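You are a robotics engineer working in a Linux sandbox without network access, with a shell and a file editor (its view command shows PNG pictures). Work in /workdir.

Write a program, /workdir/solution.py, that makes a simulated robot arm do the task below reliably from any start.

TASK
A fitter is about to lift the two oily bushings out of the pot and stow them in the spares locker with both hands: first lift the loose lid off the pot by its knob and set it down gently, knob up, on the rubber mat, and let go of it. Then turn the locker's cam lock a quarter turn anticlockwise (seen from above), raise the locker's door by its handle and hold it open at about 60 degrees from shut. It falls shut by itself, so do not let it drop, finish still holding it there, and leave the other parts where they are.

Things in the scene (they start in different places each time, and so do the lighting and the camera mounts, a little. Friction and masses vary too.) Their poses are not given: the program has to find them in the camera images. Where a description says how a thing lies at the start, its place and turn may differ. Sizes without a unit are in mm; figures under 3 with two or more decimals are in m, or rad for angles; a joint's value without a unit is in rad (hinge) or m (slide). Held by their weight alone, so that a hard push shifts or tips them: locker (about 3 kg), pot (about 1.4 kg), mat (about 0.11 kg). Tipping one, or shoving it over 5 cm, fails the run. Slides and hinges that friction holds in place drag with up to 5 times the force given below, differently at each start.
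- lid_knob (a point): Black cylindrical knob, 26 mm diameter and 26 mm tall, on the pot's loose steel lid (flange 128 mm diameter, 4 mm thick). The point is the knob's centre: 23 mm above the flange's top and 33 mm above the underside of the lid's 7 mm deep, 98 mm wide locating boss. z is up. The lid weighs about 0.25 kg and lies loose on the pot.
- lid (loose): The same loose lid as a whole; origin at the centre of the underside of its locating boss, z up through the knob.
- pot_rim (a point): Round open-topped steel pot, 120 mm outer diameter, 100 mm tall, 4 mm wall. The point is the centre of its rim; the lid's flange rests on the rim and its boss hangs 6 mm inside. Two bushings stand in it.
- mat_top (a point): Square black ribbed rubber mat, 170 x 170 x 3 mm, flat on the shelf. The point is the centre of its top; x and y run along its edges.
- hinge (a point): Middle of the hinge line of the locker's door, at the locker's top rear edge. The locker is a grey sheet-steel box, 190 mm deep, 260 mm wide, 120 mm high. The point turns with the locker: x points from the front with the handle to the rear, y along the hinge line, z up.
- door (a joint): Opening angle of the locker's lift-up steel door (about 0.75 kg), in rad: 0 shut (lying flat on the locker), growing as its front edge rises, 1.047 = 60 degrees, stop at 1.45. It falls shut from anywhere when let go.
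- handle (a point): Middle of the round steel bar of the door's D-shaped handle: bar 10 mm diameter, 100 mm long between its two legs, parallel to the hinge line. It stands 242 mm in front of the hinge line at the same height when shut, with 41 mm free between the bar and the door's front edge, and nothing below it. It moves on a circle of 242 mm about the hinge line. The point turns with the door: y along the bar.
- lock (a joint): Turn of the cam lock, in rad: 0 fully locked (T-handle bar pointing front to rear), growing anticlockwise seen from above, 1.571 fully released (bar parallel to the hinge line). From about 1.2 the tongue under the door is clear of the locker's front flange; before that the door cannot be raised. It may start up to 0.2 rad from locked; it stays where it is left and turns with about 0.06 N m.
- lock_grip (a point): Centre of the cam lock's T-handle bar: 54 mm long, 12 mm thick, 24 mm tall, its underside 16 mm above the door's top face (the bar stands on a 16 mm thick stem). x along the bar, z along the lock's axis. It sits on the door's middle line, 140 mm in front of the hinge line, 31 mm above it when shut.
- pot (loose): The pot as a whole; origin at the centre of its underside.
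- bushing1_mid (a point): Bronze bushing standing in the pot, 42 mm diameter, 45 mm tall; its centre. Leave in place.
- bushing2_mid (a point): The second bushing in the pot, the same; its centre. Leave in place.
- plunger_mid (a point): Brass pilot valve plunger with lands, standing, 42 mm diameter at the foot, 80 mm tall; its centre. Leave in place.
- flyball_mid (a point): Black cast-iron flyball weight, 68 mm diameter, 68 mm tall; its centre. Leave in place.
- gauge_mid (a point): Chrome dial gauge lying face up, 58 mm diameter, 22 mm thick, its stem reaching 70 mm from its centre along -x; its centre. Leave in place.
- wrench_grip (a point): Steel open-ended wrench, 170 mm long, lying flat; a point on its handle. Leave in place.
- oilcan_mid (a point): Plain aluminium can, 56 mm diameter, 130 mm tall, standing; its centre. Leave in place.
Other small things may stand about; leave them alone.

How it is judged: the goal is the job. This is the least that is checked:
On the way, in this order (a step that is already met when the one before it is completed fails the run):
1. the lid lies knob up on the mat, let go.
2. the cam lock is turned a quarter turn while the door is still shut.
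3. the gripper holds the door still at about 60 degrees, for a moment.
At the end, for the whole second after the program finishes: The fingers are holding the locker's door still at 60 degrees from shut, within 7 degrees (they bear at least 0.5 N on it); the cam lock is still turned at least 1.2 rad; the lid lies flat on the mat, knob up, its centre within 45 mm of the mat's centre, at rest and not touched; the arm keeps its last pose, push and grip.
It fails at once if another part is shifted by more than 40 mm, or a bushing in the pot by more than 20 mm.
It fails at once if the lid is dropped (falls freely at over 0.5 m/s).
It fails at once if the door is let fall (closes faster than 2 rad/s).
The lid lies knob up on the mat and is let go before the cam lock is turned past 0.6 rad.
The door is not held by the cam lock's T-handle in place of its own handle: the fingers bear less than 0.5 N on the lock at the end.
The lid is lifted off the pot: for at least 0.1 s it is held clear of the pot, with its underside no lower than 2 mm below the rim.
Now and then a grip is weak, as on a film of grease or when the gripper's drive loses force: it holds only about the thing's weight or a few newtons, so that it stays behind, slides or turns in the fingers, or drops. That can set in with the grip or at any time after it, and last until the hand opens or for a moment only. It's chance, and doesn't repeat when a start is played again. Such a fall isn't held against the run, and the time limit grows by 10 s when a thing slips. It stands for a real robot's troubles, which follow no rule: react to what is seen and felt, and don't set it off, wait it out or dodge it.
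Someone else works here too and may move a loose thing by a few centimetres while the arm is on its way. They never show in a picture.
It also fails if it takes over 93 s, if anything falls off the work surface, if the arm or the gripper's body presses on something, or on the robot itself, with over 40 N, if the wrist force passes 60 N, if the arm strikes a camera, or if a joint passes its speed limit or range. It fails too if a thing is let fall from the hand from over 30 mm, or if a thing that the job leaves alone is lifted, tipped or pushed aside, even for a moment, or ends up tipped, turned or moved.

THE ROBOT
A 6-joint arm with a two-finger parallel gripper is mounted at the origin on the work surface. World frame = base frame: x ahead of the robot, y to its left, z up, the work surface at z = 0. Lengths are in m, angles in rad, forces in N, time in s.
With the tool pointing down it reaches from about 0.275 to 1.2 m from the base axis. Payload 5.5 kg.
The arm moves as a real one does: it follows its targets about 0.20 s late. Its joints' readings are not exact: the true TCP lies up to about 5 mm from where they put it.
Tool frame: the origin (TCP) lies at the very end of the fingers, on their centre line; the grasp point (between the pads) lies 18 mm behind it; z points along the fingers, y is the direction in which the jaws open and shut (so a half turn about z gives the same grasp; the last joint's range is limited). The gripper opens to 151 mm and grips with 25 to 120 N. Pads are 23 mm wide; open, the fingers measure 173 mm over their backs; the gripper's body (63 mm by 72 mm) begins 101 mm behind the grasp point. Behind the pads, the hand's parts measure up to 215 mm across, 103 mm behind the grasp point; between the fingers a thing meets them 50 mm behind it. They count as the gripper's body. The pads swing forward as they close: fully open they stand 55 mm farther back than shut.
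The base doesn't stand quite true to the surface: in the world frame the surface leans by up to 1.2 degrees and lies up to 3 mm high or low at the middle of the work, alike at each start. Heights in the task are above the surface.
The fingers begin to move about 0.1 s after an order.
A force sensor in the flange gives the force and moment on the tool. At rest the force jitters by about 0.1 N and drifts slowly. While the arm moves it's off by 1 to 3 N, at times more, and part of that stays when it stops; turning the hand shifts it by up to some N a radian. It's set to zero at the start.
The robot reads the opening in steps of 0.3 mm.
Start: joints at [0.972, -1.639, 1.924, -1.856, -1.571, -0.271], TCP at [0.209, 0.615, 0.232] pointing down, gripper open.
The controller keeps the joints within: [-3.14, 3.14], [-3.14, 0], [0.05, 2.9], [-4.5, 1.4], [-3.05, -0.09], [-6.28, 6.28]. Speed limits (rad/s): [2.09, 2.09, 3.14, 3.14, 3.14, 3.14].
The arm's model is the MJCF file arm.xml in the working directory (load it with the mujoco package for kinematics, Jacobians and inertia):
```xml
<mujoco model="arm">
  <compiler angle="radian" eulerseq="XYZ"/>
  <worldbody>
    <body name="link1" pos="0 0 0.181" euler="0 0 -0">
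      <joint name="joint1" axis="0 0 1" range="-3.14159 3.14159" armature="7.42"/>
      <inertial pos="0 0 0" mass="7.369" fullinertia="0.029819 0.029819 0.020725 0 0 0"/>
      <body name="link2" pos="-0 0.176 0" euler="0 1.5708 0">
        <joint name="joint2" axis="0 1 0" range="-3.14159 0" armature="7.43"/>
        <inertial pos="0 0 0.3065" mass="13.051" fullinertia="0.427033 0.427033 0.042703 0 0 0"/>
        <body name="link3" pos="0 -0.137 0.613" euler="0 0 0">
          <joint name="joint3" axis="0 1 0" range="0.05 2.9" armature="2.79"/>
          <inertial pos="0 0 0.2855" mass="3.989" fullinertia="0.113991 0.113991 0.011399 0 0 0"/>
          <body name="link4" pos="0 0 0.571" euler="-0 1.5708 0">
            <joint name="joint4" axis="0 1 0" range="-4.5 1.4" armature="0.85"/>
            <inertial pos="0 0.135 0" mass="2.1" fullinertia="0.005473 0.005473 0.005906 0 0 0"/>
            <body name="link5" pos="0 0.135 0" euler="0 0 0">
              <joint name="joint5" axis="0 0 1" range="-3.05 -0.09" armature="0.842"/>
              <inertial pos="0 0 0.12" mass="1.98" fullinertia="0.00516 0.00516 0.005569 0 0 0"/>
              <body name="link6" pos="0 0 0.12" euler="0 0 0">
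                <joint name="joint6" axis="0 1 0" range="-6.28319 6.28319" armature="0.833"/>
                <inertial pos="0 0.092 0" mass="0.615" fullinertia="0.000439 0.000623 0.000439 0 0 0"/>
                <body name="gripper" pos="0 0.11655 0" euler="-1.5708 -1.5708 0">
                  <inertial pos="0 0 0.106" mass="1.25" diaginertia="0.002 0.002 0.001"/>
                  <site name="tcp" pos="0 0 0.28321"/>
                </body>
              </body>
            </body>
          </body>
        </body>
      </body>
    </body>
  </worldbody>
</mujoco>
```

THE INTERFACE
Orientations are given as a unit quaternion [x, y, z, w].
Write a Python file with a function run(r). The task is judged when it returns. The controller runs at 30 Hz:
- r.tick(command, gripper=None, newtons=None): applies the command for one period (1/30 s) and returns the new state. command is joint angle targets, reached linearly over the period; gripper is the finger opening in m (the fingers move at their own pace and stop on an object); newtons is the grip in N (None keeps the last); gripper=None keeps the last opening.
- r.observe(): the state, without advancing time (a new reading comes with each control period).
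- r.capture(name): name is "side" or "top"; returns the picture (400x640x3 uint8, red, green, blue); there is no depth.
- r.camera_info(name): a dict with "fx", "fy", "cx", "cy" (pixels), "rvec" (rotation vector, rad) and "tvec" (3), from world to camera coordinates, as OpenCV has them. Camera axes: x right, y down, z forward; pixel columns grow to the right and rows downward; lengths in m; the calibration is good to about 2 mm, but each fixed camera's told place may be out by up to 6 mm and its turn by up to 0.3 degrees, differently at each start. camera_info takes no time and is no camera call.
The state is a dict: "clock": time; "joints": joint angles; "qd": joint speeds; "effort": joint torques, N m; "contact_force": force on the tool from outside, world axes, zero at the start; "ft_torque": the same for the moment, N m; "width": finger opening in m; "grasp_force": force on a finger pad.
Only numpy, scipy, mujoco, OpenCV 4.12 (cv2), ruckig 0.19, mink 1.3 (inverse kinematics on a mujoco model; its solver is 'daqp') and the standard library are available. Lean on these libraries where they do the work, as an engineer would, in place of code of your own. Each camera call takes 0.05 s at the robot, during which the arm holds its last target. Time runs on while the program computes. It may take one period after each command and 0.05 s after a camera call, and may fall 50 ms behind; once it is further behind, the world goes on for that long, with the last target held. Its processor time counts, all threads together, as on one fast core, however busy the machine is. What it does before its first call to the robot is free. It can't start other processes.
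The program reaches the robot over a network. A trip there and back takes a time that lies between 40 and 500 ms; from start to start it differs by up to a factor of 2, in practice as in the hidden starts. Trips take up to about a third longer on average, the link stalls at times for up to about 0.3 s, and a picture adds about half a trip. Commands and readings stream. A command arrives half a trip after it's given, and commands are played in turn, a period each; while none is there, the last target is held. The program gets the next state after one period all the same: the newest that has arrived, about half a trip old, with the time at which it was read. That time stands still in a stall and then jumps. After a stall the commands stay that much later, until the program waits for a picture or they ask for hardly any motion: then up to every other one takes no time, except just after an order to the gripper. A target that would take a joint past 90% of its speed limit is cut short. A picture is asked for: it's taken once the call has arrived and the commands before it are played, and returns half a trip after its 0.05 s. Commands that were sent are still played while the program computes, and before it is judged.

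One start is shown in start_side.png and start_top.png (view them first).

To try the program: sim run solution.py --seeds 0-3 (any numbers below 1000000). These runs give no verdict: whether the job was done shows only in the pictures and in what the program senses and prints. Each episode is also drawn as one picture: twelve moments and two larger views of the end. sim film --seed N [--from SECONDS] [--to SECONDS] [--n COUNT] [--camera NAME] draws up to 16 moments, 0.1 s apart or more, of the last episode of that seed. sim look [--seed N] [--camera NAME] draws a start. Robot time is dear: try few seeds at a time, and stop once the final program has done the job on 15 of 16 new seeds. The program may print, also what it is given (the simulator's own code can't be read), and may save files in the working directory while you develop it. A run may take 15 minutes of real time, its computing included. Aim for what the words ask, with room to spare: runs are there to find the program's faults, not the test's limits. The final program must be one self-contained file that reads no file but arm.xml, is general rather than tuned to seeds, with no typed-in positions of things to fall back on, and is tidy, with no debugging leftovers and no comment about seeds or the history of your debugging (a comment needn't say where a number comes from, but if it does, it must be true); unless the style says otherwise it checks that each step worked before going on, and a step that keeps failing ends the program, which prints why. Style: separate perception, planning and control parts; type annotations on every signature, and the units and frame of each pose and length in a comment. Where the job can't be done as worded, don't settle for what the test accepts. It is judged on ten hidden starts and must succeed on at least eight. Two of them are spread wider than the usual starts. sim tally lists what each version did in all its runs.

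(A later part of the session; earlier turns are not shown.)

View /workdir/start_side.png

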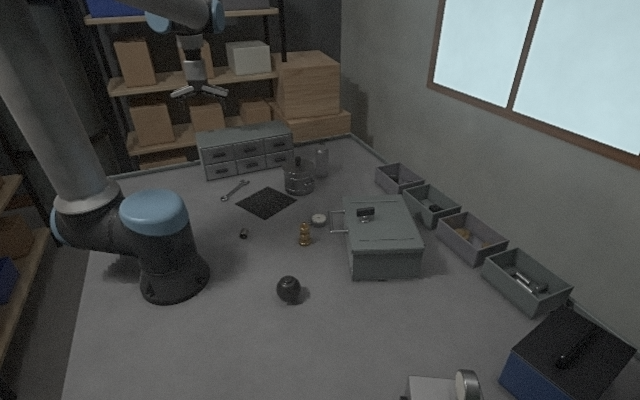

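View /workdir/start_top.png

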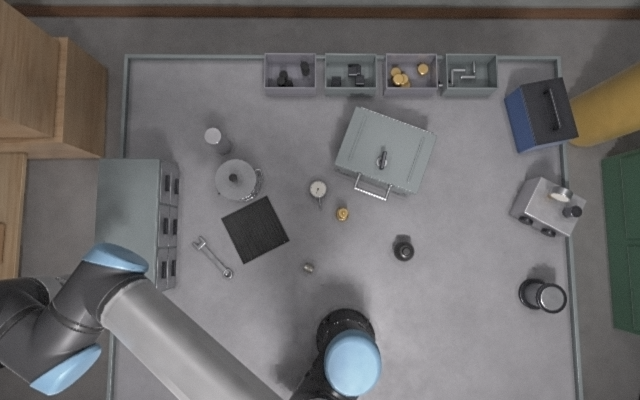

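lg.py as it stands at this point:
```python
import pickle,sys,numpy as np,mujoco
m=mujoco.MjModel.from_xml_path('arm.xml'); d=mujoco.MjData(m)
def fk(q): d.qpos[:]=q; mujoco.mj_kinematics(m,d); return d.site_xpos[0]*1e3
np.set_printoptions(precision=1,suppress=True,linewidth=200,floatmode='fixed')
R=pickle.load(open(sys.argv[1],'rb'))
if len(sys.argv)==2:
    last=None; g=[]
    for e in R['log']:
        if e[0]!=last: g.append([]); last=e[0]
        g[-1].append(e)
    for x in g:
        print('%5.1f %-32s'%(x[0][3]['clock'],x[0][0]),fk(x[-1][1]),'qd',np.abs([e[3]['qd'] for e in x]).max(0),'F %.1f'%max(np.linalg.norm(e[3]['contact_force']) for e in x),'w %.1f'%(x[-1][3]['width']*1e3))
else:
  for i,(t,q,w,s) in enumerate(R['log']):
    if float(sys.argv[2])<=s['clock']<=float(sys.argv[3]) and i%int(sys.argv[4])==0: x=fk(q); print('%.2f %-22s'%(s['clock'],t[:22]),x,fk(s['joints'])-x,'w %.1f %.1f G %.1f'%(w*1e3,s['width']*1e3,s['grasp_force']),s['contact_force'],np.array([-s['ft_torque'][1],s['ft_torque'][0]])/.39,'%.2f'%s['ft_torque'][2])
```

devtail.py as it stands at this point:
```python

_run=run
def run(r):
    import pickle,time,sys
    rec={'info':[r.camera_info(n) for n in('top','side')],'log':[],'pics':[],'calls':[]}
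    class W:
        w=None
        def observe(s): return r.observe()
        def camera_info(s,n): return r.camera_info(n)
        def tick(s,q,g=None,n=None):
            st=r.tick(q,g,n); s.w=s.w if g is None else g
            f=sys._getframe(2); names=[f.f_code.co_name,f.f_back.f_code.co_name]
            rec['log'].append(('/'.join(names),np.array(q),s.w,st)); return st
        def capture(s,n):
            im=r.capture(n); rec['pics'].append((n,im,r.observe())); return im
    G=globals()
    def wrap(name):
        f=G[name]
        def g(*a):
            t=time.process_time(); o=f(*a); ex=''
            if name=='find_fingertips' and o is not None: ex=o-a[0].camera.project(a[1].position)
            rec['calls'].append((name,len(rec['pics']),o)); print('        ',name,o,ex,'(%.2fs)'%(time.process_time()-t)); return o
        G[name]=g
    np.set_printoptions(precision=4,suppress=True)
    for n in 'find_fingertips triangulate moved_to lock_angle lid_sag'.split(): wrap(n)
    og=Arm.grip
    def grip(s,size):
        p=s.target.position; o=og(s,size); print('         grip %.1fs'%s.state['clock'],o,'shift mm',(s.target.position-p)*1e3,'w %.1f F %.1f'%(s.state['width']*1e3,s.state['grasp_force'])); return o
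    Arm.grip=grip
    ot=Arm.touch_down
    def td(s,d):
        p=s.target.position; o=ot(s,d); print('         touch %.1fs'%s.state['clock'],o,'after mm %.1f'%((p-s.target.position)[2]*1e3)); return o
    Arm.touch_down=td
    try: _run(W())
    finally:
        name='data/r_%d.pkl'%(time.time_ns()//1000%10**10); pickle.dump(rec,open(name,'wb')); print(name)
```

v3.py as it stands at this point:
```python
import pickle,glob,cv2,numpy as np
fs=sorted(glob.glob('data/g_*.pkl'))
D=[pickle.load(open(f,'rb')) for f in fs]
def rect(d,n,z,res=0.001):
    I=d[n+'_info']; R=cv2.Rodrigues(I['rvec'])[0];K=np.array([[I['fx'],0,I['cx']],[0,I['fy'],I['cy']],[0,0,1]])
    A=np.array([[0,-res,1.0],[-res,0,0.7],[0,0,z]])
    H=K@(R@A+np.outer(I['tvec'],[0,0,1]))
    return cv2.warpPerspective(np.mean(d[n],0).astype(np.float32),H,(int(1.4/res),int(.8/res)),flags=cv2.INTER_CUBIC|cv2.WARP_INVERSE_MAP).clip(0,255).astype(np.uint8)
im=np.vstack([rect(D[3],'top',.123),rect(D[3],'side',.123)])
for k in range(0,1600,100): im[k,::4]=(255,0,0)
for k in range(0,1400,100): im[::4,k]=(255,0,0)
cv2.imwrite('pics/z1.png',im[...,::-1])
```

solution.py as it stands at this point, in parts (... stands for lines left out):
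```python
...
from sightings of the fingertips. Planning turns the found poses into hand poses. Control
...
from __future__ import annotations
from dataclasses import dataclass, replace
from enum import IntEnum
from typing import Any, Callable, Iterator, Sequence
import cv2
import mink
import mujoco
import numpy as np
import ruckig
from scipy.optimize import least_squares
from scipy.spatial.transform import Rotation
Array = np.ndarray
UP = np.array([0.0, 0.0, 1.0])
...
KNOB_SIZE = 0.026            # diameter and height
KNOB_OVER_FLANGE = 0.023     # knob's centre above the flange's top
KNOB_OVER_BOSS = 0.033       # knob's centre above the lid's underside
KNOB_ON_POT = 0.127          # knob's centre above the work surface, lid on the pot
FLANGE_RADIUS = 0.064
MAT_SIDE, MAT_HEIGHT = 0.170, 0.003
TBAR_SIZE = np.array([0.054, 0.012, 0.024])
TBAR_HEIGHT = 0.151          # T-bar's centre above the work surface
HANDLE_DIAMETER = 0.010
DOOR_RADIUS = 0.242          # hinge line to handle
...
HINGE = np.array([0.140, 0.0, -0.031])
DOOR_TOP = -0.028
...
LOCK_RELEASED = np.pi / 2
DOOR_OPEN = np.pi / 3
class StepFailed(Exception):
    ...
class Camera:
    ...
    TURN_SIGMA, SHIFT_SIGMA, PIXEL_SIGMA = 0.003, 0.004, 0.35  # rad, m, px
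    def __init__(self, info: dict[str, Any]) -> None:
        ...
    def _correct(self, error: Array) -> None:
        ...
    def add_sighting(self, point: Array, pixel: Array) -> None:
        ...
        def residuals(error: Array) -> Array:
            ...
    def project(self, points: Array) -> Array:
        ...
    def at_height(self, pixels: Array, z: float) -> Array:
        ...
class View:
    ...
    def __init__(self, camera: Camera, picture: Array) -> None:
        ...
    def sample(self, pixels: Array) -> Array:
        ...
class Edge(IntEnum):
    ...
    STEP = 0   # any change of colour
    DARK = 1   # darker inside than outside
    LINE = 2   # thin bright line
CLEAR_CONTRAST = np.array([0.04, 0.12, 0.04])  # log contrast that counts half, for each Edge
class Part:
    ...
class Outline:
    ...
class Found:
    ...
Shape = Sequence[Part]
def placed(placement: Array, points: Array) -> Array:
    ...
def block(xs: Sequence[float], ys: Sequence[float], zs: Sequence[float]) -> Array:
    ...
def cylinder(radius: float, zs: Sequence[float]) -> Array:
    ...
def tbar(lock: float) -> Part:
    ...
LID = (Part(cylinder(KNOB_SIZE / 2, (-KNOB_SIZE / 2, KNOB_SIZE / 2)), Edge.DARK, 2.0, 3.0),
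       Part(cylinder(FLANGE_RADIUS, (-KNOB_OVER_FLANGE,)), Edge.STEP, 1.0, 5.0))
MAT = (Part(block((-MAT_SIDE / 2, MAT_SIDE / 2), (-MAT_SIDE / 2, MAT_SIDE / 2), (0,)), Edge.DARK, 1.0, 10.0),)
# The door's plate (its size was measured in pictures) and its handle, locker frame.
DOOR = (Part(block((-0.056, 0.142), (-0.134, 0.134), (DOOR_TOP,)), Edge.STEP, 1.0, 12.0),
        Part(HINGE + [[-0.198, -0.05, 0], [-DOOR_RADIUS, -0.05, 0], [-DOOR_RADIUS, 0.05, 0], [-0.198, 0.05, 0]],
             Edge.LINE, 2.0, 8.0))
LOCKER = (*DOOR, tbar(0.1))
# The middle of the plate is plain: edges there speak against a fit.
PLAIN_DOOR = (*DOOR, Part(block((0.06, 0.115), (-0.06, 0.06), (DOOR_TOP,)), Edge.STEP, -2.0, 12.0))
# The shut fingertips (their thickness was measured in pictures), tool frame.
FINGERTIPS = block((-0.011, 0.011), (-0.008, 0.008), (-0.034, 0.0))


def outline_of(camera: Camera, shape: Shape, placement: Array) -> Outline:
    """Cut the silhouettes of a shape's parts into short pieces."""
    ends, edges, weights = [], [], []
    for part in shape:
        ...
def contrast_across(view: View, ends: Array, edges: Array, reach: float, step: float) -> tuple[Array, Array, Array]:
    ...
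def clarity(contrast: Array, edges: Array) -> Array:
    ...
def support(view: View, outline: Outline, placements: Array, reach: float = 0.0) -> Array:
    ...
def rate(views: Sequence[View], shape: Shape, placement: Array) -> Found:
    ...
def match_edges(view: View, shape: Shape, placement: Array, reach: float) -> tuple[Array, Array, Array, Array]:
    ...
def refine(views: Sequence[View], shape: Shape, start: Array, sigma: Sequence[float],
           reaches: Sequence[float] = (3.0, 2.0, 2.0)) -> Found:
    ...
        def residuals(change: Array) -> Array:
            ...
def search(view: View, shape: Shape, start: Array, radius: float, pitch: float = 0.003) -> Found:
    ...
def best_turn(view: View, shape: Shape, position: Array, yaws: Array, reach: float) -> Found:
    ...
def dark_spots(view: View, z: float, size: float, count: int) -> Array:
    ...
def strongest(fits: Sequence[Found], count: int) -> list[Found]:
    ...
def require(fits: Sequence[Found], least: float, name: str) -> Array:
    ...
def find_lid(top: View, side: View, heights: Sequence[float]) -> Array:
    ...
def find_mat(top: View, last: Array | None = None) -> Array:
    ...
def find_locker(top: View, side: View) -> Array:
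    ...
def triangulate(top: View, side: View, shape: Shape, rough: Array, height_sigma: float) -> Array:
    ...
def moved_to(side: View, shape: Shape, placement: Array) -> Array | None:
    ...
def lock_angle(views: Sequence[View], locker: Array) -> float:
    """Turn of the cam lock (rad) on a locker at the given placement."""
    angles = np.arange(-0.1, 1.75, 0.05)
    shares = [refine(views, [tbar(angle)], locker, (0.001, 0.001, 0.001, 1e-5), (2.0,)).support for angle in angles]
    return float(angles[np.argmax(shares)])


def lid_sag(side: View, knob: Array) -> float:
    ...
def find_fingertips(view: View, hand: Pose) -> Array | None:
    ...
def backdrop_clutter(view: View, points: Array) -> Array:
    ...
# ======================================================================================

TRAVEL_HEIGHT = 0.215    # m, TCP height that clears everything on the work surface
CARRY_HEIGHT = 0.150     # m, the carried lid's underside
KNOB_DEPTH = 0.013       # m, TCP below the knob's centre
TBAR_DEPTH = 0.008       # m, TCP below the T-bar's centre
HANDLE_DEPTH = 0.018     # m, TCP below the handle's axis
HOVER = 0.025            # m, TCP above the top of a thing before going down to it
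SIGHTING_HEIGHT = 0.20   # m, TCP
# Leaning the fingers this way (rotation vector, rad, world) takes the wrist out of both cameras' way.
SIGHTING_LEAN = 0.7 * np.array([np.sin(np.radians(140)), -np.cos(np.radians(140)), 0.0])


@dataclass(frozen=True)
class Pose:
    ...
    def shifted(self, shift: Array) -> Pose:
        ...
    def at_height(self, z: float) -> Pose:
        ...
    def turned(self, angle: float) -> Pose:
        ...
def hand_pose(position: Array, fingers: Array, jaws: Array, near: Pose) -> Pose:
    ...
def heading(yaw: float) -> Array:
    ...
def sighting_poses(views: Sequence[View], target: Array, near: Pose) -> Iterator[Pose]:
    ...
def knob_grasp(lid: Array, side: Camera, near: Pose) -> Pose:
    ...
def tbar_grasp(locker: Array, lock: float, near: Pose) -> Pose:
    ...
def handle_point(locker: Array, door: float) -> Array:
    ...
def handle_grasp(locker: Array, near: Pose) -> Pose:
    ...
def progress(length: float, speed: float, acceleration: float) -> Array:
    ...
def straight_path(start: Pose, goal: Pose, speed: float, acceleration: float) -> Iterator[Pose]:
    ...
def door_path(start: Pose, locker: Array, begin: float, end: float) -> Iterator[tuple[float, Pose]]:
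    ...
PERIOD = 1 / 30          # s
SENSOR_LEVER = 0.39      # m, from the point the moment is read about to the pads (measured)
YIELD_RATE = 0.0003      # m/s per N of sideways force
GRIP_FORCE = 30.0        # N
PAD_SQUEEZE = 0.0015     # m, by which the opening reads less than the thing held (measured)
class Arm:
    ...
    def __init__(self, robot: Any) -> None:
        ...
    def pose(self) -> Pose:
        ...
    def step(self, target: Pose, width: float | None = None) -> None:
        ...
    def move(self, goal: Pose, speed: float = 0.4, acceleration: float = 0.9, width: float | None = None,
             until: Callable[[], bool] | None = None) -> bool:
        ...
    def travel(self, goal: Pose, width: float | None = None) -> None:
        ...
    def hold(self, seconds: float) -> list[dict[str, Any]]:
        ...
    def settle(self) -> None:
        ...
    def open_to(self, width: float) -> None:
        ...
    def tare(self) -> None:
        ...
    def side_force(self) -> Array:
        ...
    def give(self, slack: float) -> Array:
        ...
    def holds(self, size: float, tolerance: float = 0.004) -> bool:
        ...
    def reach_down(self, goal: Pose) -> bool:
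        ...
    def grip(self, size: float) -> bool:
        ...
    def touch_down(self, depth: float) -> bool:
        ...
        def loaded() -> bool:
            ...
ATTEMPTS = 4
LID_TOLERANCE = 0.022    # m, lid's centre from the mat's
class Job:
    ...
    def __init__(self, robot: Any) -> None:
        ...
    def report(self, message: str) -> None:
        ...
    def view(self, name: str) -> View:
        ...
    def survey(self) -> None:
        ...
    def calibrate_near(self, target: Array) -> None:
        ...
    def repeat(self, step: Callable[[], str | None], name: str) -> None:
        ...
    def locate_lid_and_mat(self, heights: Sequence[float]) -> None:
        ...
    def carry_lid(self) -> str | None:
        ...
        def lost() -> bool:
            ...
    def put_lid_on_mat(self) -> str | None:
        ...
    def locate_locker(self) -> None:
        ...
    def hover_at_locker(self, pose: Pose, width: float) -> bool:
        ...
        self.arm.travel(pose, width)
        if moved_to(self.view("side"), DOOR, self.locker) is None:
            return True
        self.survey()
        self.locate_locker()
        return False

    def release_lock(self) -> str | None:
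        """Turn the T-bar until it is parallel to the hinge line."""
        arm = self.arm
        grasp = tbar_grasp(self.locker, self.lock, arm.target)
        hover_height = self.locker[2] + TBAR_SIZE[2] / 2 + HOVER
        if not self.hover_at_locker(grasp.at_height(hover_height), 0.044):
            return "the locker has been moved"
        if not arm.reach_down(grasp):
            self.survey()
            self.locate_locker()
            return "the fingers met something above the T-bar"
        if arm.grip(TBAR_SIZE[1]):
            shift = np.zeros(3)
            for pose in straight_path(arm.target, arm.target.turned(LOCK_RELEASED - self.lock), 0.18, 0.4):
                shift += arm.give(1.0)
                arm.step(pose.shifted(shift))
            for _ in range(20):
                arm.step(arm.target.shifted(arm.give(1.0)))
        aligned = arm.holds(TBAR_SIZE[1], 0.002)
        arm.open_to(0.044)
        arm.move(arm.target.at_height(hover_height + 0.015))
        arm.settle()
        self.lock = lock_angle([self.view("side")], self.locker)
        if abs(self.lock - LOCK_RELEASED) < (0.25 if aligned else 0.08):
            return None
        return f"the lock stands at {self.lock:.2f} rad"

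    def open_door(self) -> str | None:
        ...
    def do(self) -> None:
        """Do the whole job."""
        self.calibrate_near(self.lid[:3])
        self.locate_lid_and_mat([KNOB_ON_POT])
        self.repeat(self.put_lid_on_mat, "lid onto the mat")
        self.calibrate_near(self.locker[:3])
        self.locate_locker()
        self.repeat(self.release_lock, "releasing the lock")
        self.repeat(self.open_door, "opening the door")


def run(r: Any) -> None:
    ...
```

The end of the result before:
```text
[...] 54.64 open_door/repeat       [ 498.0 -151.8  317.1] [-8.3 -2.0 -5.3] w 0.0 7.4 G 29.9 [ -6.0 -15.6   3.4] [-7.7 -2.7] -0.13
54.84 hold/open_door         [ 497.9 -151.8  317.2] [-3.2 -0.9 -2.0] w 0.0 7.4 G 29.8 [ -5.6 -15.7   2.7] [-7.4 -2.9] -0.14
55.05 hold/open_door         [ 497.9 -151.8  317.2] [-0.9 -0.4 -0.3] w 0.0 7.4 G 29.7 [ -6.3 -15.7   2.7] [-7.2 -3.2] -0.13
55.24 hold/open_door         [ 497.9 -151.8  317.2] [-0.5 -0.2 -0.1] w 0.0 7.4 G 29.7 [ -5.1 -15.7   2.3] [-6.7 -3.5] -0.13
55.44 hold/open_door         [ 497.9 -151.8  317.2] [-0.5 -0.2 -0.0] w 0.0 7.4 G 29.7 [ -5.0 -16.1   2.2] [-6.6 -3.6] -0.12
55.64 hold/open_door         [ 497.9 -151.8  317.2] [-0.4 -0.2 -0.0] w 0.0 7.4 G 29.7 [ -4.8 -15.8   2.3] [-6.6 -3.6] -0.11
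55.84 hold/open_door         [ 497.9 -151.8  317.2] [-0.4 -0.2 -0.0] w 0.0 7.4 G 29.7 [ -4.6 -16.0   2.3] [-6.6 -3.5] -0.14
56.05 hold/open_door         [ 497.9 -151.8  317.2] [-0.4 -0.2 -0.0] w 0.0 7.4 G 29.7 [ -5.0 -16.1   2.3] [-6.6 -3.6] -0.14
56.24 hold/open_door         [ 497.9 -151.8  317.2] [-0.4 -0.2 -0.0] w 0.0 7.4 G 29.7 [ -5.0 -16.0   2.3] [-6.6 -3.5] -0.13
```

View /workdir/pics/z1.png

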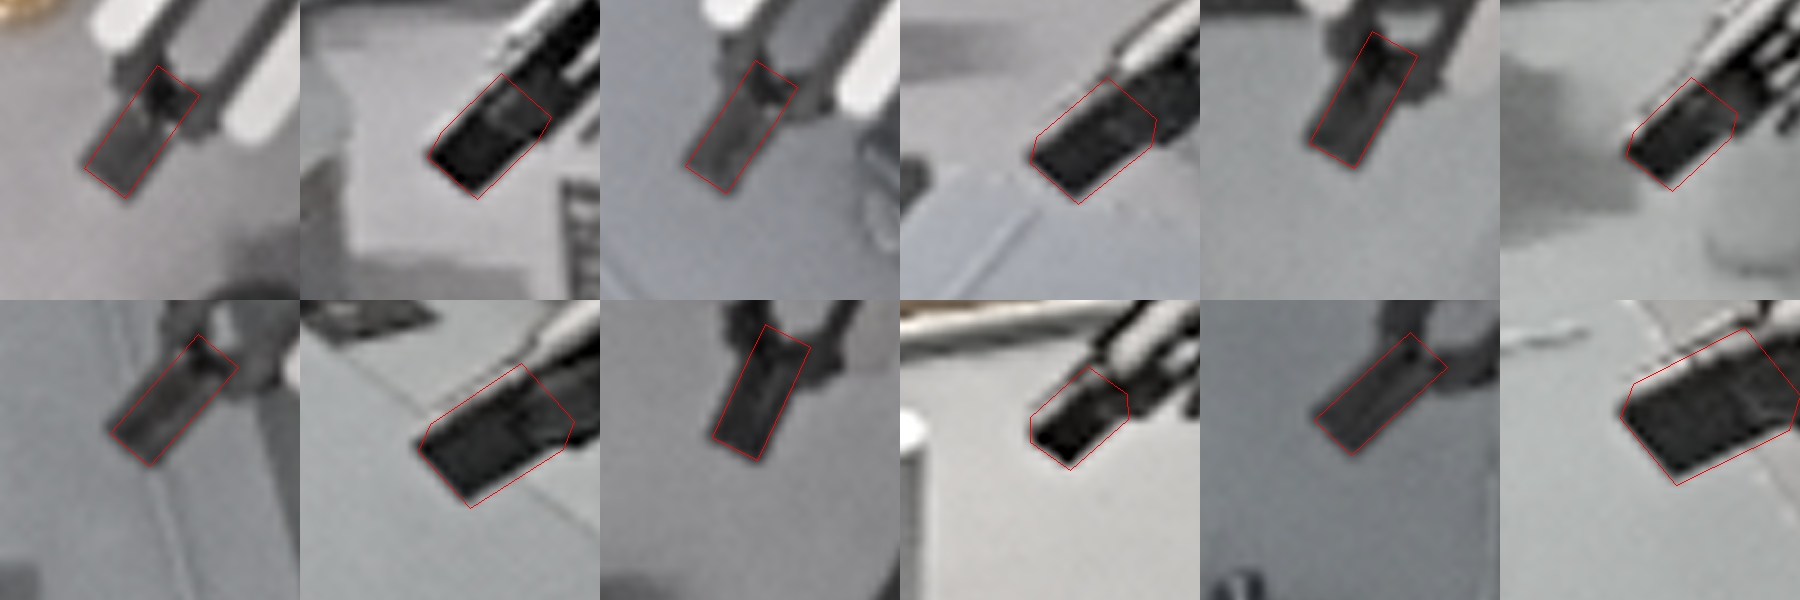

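```bash
cd /workdir; python - <<'E'
s=open('solution.py').read()
def rep(a,b):
    global s
    assert a in s,a
    s=s.replace(a,b)
rep("block((-0.011, 0.011), (-0.008, 0.008)","block((-0.0095, 0.0095), (-0.008, 0.008)")
rep("(their thickness was measured in pictures)","(their size is as measured in pictures)")
rep("arm.target.turned(LOCK_RELEASED - self.lock)","arm.target.turned(LOCK_RELEASED + PAD_TWIST - self.lock)")
rep("HOVER = 0.025 ","PAD_TWIST = 0.06         # rad, extra turn of the hand, as the T-bar lags in the soft pads\nHOVER = 0.025 ")
rep("angles = np.arange(-0.1, 1.75, 0.05)","angles = np.arange(-0.1, 1.8, 0.04)")
open('solution.py','w').write(s)
s=open('devtail.py').read()
rep("    try: _run(W())\n","""    J=[]; oi=Job.do
    def do(s): J.append(s); oi(s)
    Job.do=do
    try:
        w=W(); _run(w)
        if J:
            j=J[0]; v=j.view('side'); j.view('top'); rec['locker']=j.locker; rec['cams']=[(c.points,c.pixels) for c in j.cameras.values()]
""")
open('devtail.py','w').write(s)
E
cat solution.py devtail.py > dev.py; sim run dev.py --seeds 3-8 | grep -v -e find_fing -e 'moved_to None'
```

```text
seed 3: ran (54.04 s, 1.93 s of it while the program computed)
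  peaks (forces smoothed over 0.04 s; joint_speed as a share of its limit): {'wrist_N': 9.15, 'joint_speed': 0.66}; upsets: ['mat was moved 25 mm at 2.2 s']
  printed:
             triangulate [ 0.3563  0.2748  0.1279 -0.0003]  (0.04s)
             triangulate [0.5273 0.2833 0.0056 0.3494]  (0.03s)
             grip 10.9s True shift mm [-0.0085 -0.006   0.    ] w 24.3 F 29.5
             lid_sag -0.002  (0.00s)
             moved_to [0.5159 0.3041 0.0056 0.3508]  (0.03s)
             touch 19.8s True after mm 4.9
             triangulate [0.5136 0.3049 0.0385 0.0003]  (0.04s)
             triangulate [0.5144 0.3041 0.0062 0.3489]  (0.03s)
     23.5 s  lid onto the mat: done
             triangulate [ 0.4984 -0.2023  0.1594 -0.1819]  (0.04s)
             lock_angle 0.13999999999999999  (0.22s)
             grip 34.2s True shift mm [-0.4618 -0.6379  0.    ] w 10.1 F 29.0
             lock_angle 1.5  (0.14s)
     39.6 s  releasing the lock: done
             grip 45.6s True shift mm [-0.2532  0.3139  0.    ] w 7.4 F 29.6
     52.3 s  opening the door: done
    data/r_5030230024.pkl
seed 4: ran (55.32 s, 1.97 s of it while the program computed)
  peaks (forces smoothed over 0.04 s; joint_speed as a share of its limit): {'wrist_N': 10.45, 'joint_speed': 0.66}
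  printed:
             triangulate [0.5461 0.2664 0.133  0.0005]  (0.04s)
             triangulate [0.561  0.1194 0.0071 0.0883]  (0.03s)
             grip 11.1s True shift mm [-0.0403 -0.0235  0.    ] w 24.3 F 29.8
             lid_sag 0.002  (0.00s)
             touch 19.4s True after mm 5.2
             triangulate [0.5585 0.1217 0.0422 0.0012]  (0.03s)
             triangulate [0.561  0.1194 0.0072 0.0887]  (0.02s)
     23.6 s  lid onto the mat: done
             triangulate [ 0.5329 -0.1892  0.16   -0.3211]  (0.03s)
             lock_angle 0.1  (0.20s)
             grip 34.5s True shift mm [-0.8728 -0.7174  0.    ] w 10.1 F 29.8
             lock_angle 1.5  (0.12s)
     40.0 s  releasing the lock: done
             grip 46.9s True shift mm [0.7789 0.0464 0.    ] w 7.4 F 29.8
     53.5 s  opening the door: done
    data/r_5033664514.pkl
seed 5: ran (58.38 s, 1.9 s of it while the program computed)
  peaks (forces smoothed over 0.04 s; joint_speed as a share of its limit): {'wrist_N': 11.69, 'joint_speed': 0.68}
  printed:
             triangulate [ 0.6855  0.1911  0.1374 -0.002 ]  (0.04s)
             triangulate [0.3999 0.3945 0.0021 0.1209]  (0.03s)
             grip 11.2s True shift mm [ 0.003  -0.0247  0.    ] w 24.3 F 29.7
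             lid_sag 0.002  (0.00s)
             touch 20.1s True after mm 3.7
             triangulate [ 0.3984  0.3945  0.0392 -0.    ]  (0.03s)
             triangulate [0.3998 0.3944 0.0026 0.1193]  (0.03s)
     25.2 s  lid onto the mat: done
             triangulate [ 0.4841 -0.1884  0.157   0.0686]  (0.04s)
             lock_angle 0.18000000000000002  (0.25s)
             grip 37.5s True shift mm [-0.4628 -0.2065  0.    ] w 10.1 F 29.4
             lock_angle 1.5  (0.21s)
     43.0 s  releasing the lock: done
             grip 49.6s True shift mm [-0.6544  0.4403  0.    ] w 7.6 F 29.6
     56.3 s  opening the door: done
    data/r_5037444068.pkl
seed 6: ran (58.79 s, 1.9 s of it while the program computed)
  peaks (forces smoothed over 0.04 s; joint_speed as a share of its limit): {'wrist_N': 30.48, 'joint_speed': 0.65}
  printed:
             triangulate [0.5806 0.3177 0.1332 0.0023]  (0.04s)
             triangulate [0.3872 0.2121 0.006  0.1142]  (0.03s)
             grip 11.8s True shift mm [-0.0165 -0.0184  0.    ] w 24.3 F 29.5
             lid_sag -0.004  (0.00s)
             touch 21.8s True after mm 7.4
             triangulate [ 0.386   0.2116  0.0408 -0.0003]  (0.04s)
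             triangulate [0.3871 0.212  0.0065 0.1143]  (0.03s)
     25.7 s  lid onto the mat: done
             triangulate [ 0.5515 -0.1356  0.1614  0.2053]  (0.03s)
             lock_angle 0.18000000000000002  (0.26s)
             grip 37.6s True shift mm [-0.2165 -0.4334  0.    ] w 9.8 F 30.5
             lock_angle 1.5  (0.18s)
     43.1 s  releasing the lock: done
             grip 50.1s True shift mm [-0.0047  0.7089  0.    ] w 7.4 F 29.6
     56.8 s  opening the door: done
    data/r_5038757055.pkl
seed 7: ran (56.19 s, 2.07 s of it while the program computed)
  peaks (forces smoothed over 0.04 s; joint_speed as a share of its limit): {'wrist_N': 12.83, 'joint_speed': 0.67}
  printed:
             triangulate [0.4145 0.2081 0.1287 0.0013]  (0.02s)
             triangulate [0.6342 0.2765 0.0081 0.0509]  (0.02s)
             grip 11.0s True shift mm [-0.028  -0.0226  0.    ] w 24.3 F 29.5
             lid_sag 0.003  (0.00s)
             touch 21.1s True after mm 8.2
             triangulate [0.6312 0.2776 0.0437 0.0008]  (0.02s)
             triangulate [0.6341 0.2765 0.0082 0.0506]  (0.02s)
     25.0 s  lid onto the mat: done
             triangulate [ 0.4865 -0.261   0.1585 -0.0256]  (0.02s)
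             lock_angle 0.18000000000000002  (0.19s)
             grip 36.1s True shift mm [-0.2854 -0.3796  0.    ] w 10.1 F 29.6
             lock_angle 1.5  (0.20s)
     41.6 s  releasing the lock: done
             grip 47.8s True shift mm [-0.8451  0.2881  0.    ] w 7.4 F 29.6
     54.4 s  opening the door: done
    data/r_5099636508.pkl
seed 8: ran (56.73 s, 2.12 s of it while the program computed)
  peaks (forces smoothed over 0.04 s; joint_speed as a share of its limit): {'wrist_N': 13.17, 'joint_speed': 0.64}; upsets: ['mat was moved 16 mm at 14.1 s']
  printed:
             triangulate [0.6459 0.2715 0.1375 0.0017]  (0.04s)
             triangulate [0.4551 0.1534 0.0048 1.3512]  (0.02s)
             grip 11.8s True shift mm [ 0.0047 -0.0346  0.    ] w 24.0 F 29.9
             lid_sag 0.0  (0.00s)
             moved_to [0.464  0.1664 0.0048 1.3613]  (0.03s)
             touch 19.9s True after mm 1.6
             triangulate [ 0.4622  0.1686  0.0391 -0.002 ]  (0.02s)
             triangulate [0.4642 0.1664 0.0049 1.352 ]  (0.02s)
     23.8 s  lid onto the mat: done
             triangulate [ 0.5221 -0.2293  0.1592 -0.2287]  (0.02s)
             lock_angle 0.06  (0.18s)
             grip 35.6s True shift mm [-0.4875 -0.2982  0.    ] w 10.1 F 29.8
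             lock_angle 1.54  (0.14s)
     41.4 s  releasing the lock: done
             grip 48.1s True shift mm [0.1899 0.4412 0.    ] w 7.6 F 29.8
     54.8 s  opening the door: done
    data/r_5104014042.pkl
seed 3 drawn, picture: /workdir/pics/film_24_3.png
seed 4 drawn, picture: /workdir/pics/film_24_4.png
seed 5 drawn, picture: /workdir/pics/film_24_5.png
seed 6 drawn, picture: /workdir/pics/film_24_6.png
seed 7 drawn, picture: /workdir/pics/film_24_7.png
seed 8 drawn, picture: /workdir/pics/film_24_8.png
6 run
```

```bash
cd /workdir; python lg.py data/r_5038757055.pkl | awk '{print}' | tail -30; cat > chk.py <<'E'
from solution import *
import pickle,sys
np.set_printoptions(precision=2,suppress=True,linewidth=200)
T=[]
for f in sys.argv[1:]:
    R=pickle.load(open(f,'rb')); cams=dict(zip(('top','side'),map(Camera,R['info'])))
    if 'cams' not in R: continue
    for c,(P,X) in zip(cams.values(),R['cams']):
        for p,x in zip(P,X): c.add_sighting(p,x)
    L=R['locker']; side=[p for p in R['pics'] if p[0]=='side']; v=View(cams['side'],side[-1][1])
    def door(a):
        Rr=Rotation.from_rotvec([0,a,0]); return [replace(p,vertices=Rr.apply(p.vertices-HINGE)+HINGE) for p in DOOR]
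    A=np.arange(0,80,.5); sc=[rate([v],door(np.radians(a)),L).support for a in A]; a=A[np.argmax(sc)]
    # shift of the locker's body: phase correlation on its lower front corner region
    v0=View(cams['side'],side[0][1]); c=cams['side'].project(placed(L,block((-.05,.14),(-.13,),(-.15,-.08))))
    x0,y0=np.floor(c.min(0)-5).astype(int); x1,y1=np.ceil(c.max(0)+4).astype(int)
    def g(v): i=v.image.mean(2); return i-cv2.GaussianBlur(i,(0,0),3)
    M=np.array([[1,0,x0],[0,1,y0]],np.float32)
    try: _,M=cv2.findTransformECC(g(v0)[y0:y1,x0:x1],g(v),M,cv2.MOTION_TRANSLATION,(3,50,1e-4),None,1)
    except cv2.error: M*=np.nan
    lk=[e[3] for e in R['log'] if e[0].startswith('release_lock')]
    dr=[e[3] for e in R['log'] if 'open_door' in e[0]]
    print(f[-14:],'door %.1f (%.2f)'%(a,max(sc)),'body px',M[:,2]-[x0,y0],'Tz',np.array([s['ft_torque'][2] for s in lk[::10]]),'w end %.1f'%(lk[-1]['width']*1e3))
    im=side[-1][1]; u=cams['side'].project(placed(L,np.array([.04,0,.02]))); z=2.4; B=np.array([[z,0,240-z*u[0]],[0,z,240-z*u[1]]]); t=cv2.warpAffine(im,B,(480,480),flags=cv2.INTER_CUBIC)
    for p in cams['side'].project(placed(L,outline_of(cams['side'],door(np.radians(60)),L).ends[:,0])): cv2.circle(t,tuple((B@np.r_[p,1]).round().astype(int)),1,(255,0,0),-1)
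    T.append(t)
while len(T)%4: T.append(T[0]*0)
cv2.imwrite('pics/z1.png',np.vstack([np.hstack(T[i:i+4]) for i in range(0,len(T),4)])[...,::-1])
E
python chk.py data/r_5*
```

View /workdir/pics/z1.png

```text
 14.4 settle/carry_lid                 [387.2 212.1 170.0] qd [0.1 0.3 0.2 0.1 0.0 0.1] F 3.4 w 24.3
 15.3 move/carry_lid                   [387.2 212.1  33.0] qd [0.0 0.1 0.1 0.3 0.0 0.0] F 2.9 w 24.3
 17.1 settle/carry_lid                 [387.2 212.1  33.0] qd [0.0 0.1 0.1 0.2 0.0 0.0] F 2.8 w 24.3
 17.8 hold/touch_down                  [387.2 212.1  33.0] qd [0.0 0.0 0.0 0.0 0.0 0.0] F 2.1 w 24.3
 17.9 move/touch_down                  [387.2 212.1  24.5] qd [0.0 0.0 0.0 0.0 0.0 0.0] F 2.5 w 24.3
 21.4 touch_down/td                    [387.2 212.1  25.7] qd [0.0 0.0 0.0 0.0 0.0 0.0] F 4.9 w 24.3
 21.5 hold/touch_down                  [387.2 212.1  25.7] qd [0.0 0.0 0.0 0.0 0.0 0.0] F 32.2 w 24.3
 21.9 open_to/put_lid_on_mat           [387.2 212.1  25.7] qd [0.0 0.0 0.0 0.0 0.0 0.0] F 21.1 w 48.9
 22.3 move/travel                      [209.3 615.4 232.0] qd [0.9 0.4 0.4 0.7 0.0 0.8] F 3.4 w 50.0
 25.2 settle/travel                    [209.3 615.4 232.0] qd [0.3 0.2 0.2 0.0 0.0 0.3] F 2.2 w 50.0
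 26.7 move/travel                      [ 573.1 -215.1  200.0] qd [1.2 0.7 0.7 0.5 0.3 1.7] F 7.8 w 0.0
 29.6 settle/travel                    [ 573.1 -215.1  200.0] qd [0.1 0.3 0.4 0.2 0.1 0.3] F 6.2 w 0.0
 31.3 move/travel                      [ 551.5 -135.6  198.4] qd [0.2 0.6 0.6 0.8 0.2 1.1] F 8.3 w 44.0
 33.0 settle/travel                    [ 551.5 -135.6  198.4] qd [0.0 0.3 0.3 0.4 0.1 0.6] F 8.7 w 44.0
 33.9 move/reach_down                  [ 551.5 -135.6  153.4] qd [0.0 0.0 0.1 0.1 0.0 0.0] F 8.4 w 44.0
 35.3 settle/reach_down                [ 551.5 -135.6  153.4] qd [0.0 0.0 0.1 0.1 0.0 0.0] F 7.9 w 44.0
 35.8 hold/tare                        [ 551.5 -135.6  153.4] qd [0.0 0.0 0.0 0.0 0.0 0.0] F 7.7 w 44.0
 35.9 grip/grip                        [ 551.3 -136.0  153.4] qd [0.0 0.0 0.0 0.0 0.0 0.0] F 13.0 w 9.8
 37.6 release_lock/repeat              [ 553.9 -137.9  153.4] qd [0.0 0.0 0.0 0.0 0.0 0.6] F 11.7 w 9.8
 41.3 open_to/release_lock             [ 553.9 -137.9  153.4] qd [0.0 0.0 0.0 0.0 0.0 0.0] F 11.6 w 42.6
 41.9 move/release_lock                [ 553.9 -137.9  213.4] qd [0.0 0.1 0.2 0.3 0.0 0.0] F 9.0 w 44.0
 42.6 settle/release_lock              [ 553.9 -137.9  213.4] qd [0.0 0.1 0.2 0.3 0.0 0.0] F 9.4 w 44.0
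 43.6 move/travel                      [ 451.6 -156.4  160.4] qd [0.3 0.4 0.3 0.2 0.0 0.2] F 8.8 w 36.0
 45.1 settle/travel                    [ 451.6 -156.4  160.4] qd [0.0 0.1 0.1 0.2 0.0 0.0] F 9.6 w 36.0
 46.0 move/reach_down                  [ 451.6 -156.4  112.4] qd [0.0 0.0 0.1 0.1 0.0 0.0] F 9.1 w 36.0
 47.5 settle/reach_down                [ 451.6 -156.4  112.4] qd [0.0 0.0 0.1 0.1 0.0 0.0] F 8.6 w 36.0
 48.0 hold/tare                        [ 451.6 -156.4  112.4] qd [0.0 0.0 0.0 0.0 0.0 0.0] F 8.2 w 36.0
 48.1 grip/grip                        [ 451.6 -155.7  112.4] qd [0.0 0.0 0.0 0.0 0.0 0.0] F 12.9 w 7.4
 50.1 open_door/repeat                 [ 567.0 -131.0  321.9] qd [0.1 0.1 0.1 0.1 0.0 0.1] F 12.1 w 6.8
 55.3 hold/open_door                   [ 567.0 -131.0  321.9] qd [0.0 0.0 0.0 0.0 0.0 0.0] F 11.8 w 6.8
5030230024.pkl door 53.0 (0.84) body px [nan nan] Tz [-0.17 -0.15 -0.16 -0.17 -0.17 -0.17 -0.17 -0.16 -0.18 -0.17 -0.62 -0.66] w end 10.1
5033664514.pkl door 60.0 (0.56) body px [3.14 0.03] Tz [-0.08 -0.1  -0.1  -0.1  -0.13 -0.15 -0.16 -0.16 -0.17 -0.17 -0.48 -0.81] w end 10.1
5037444068.pkl door 54.0 (0.77) body px [ 4.46 -2.03] Tz [-0.37 -0.37 -0.37 -0.39 -0.42 -0.43 -0.43 -0.44 -0.44 -0.45 -0.87 -0.79] w end 10.1
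5038757055.pkl door 53.5 (0.77) body px [ 3.49 -0.92] Tz [-0.09 -0.12 -0.1  -0.11 -0.07 -0.06 -0.03 -0.01 -0.01 -0.01 -0.32 -0.38] w end 9.8
5099636508.pkl door 54.0 (0.66) body px [nan nan] Tz [-0.19 -0.2  -0.21 -0.22 -0.22 -0.23 -0.24 -0.24 -0.22 -0.34 -0.84 -0.68] w end 10.1
5104014042.pkl door 58.5 (0.41) body px [-1.13  0.78] Tz [ 0.36  0.34 -0.13 -0.16 -0.15 -0.17 -0.17 -0.19 -0.21 -0.22 -0.59 -0.58] w end 10.1
```

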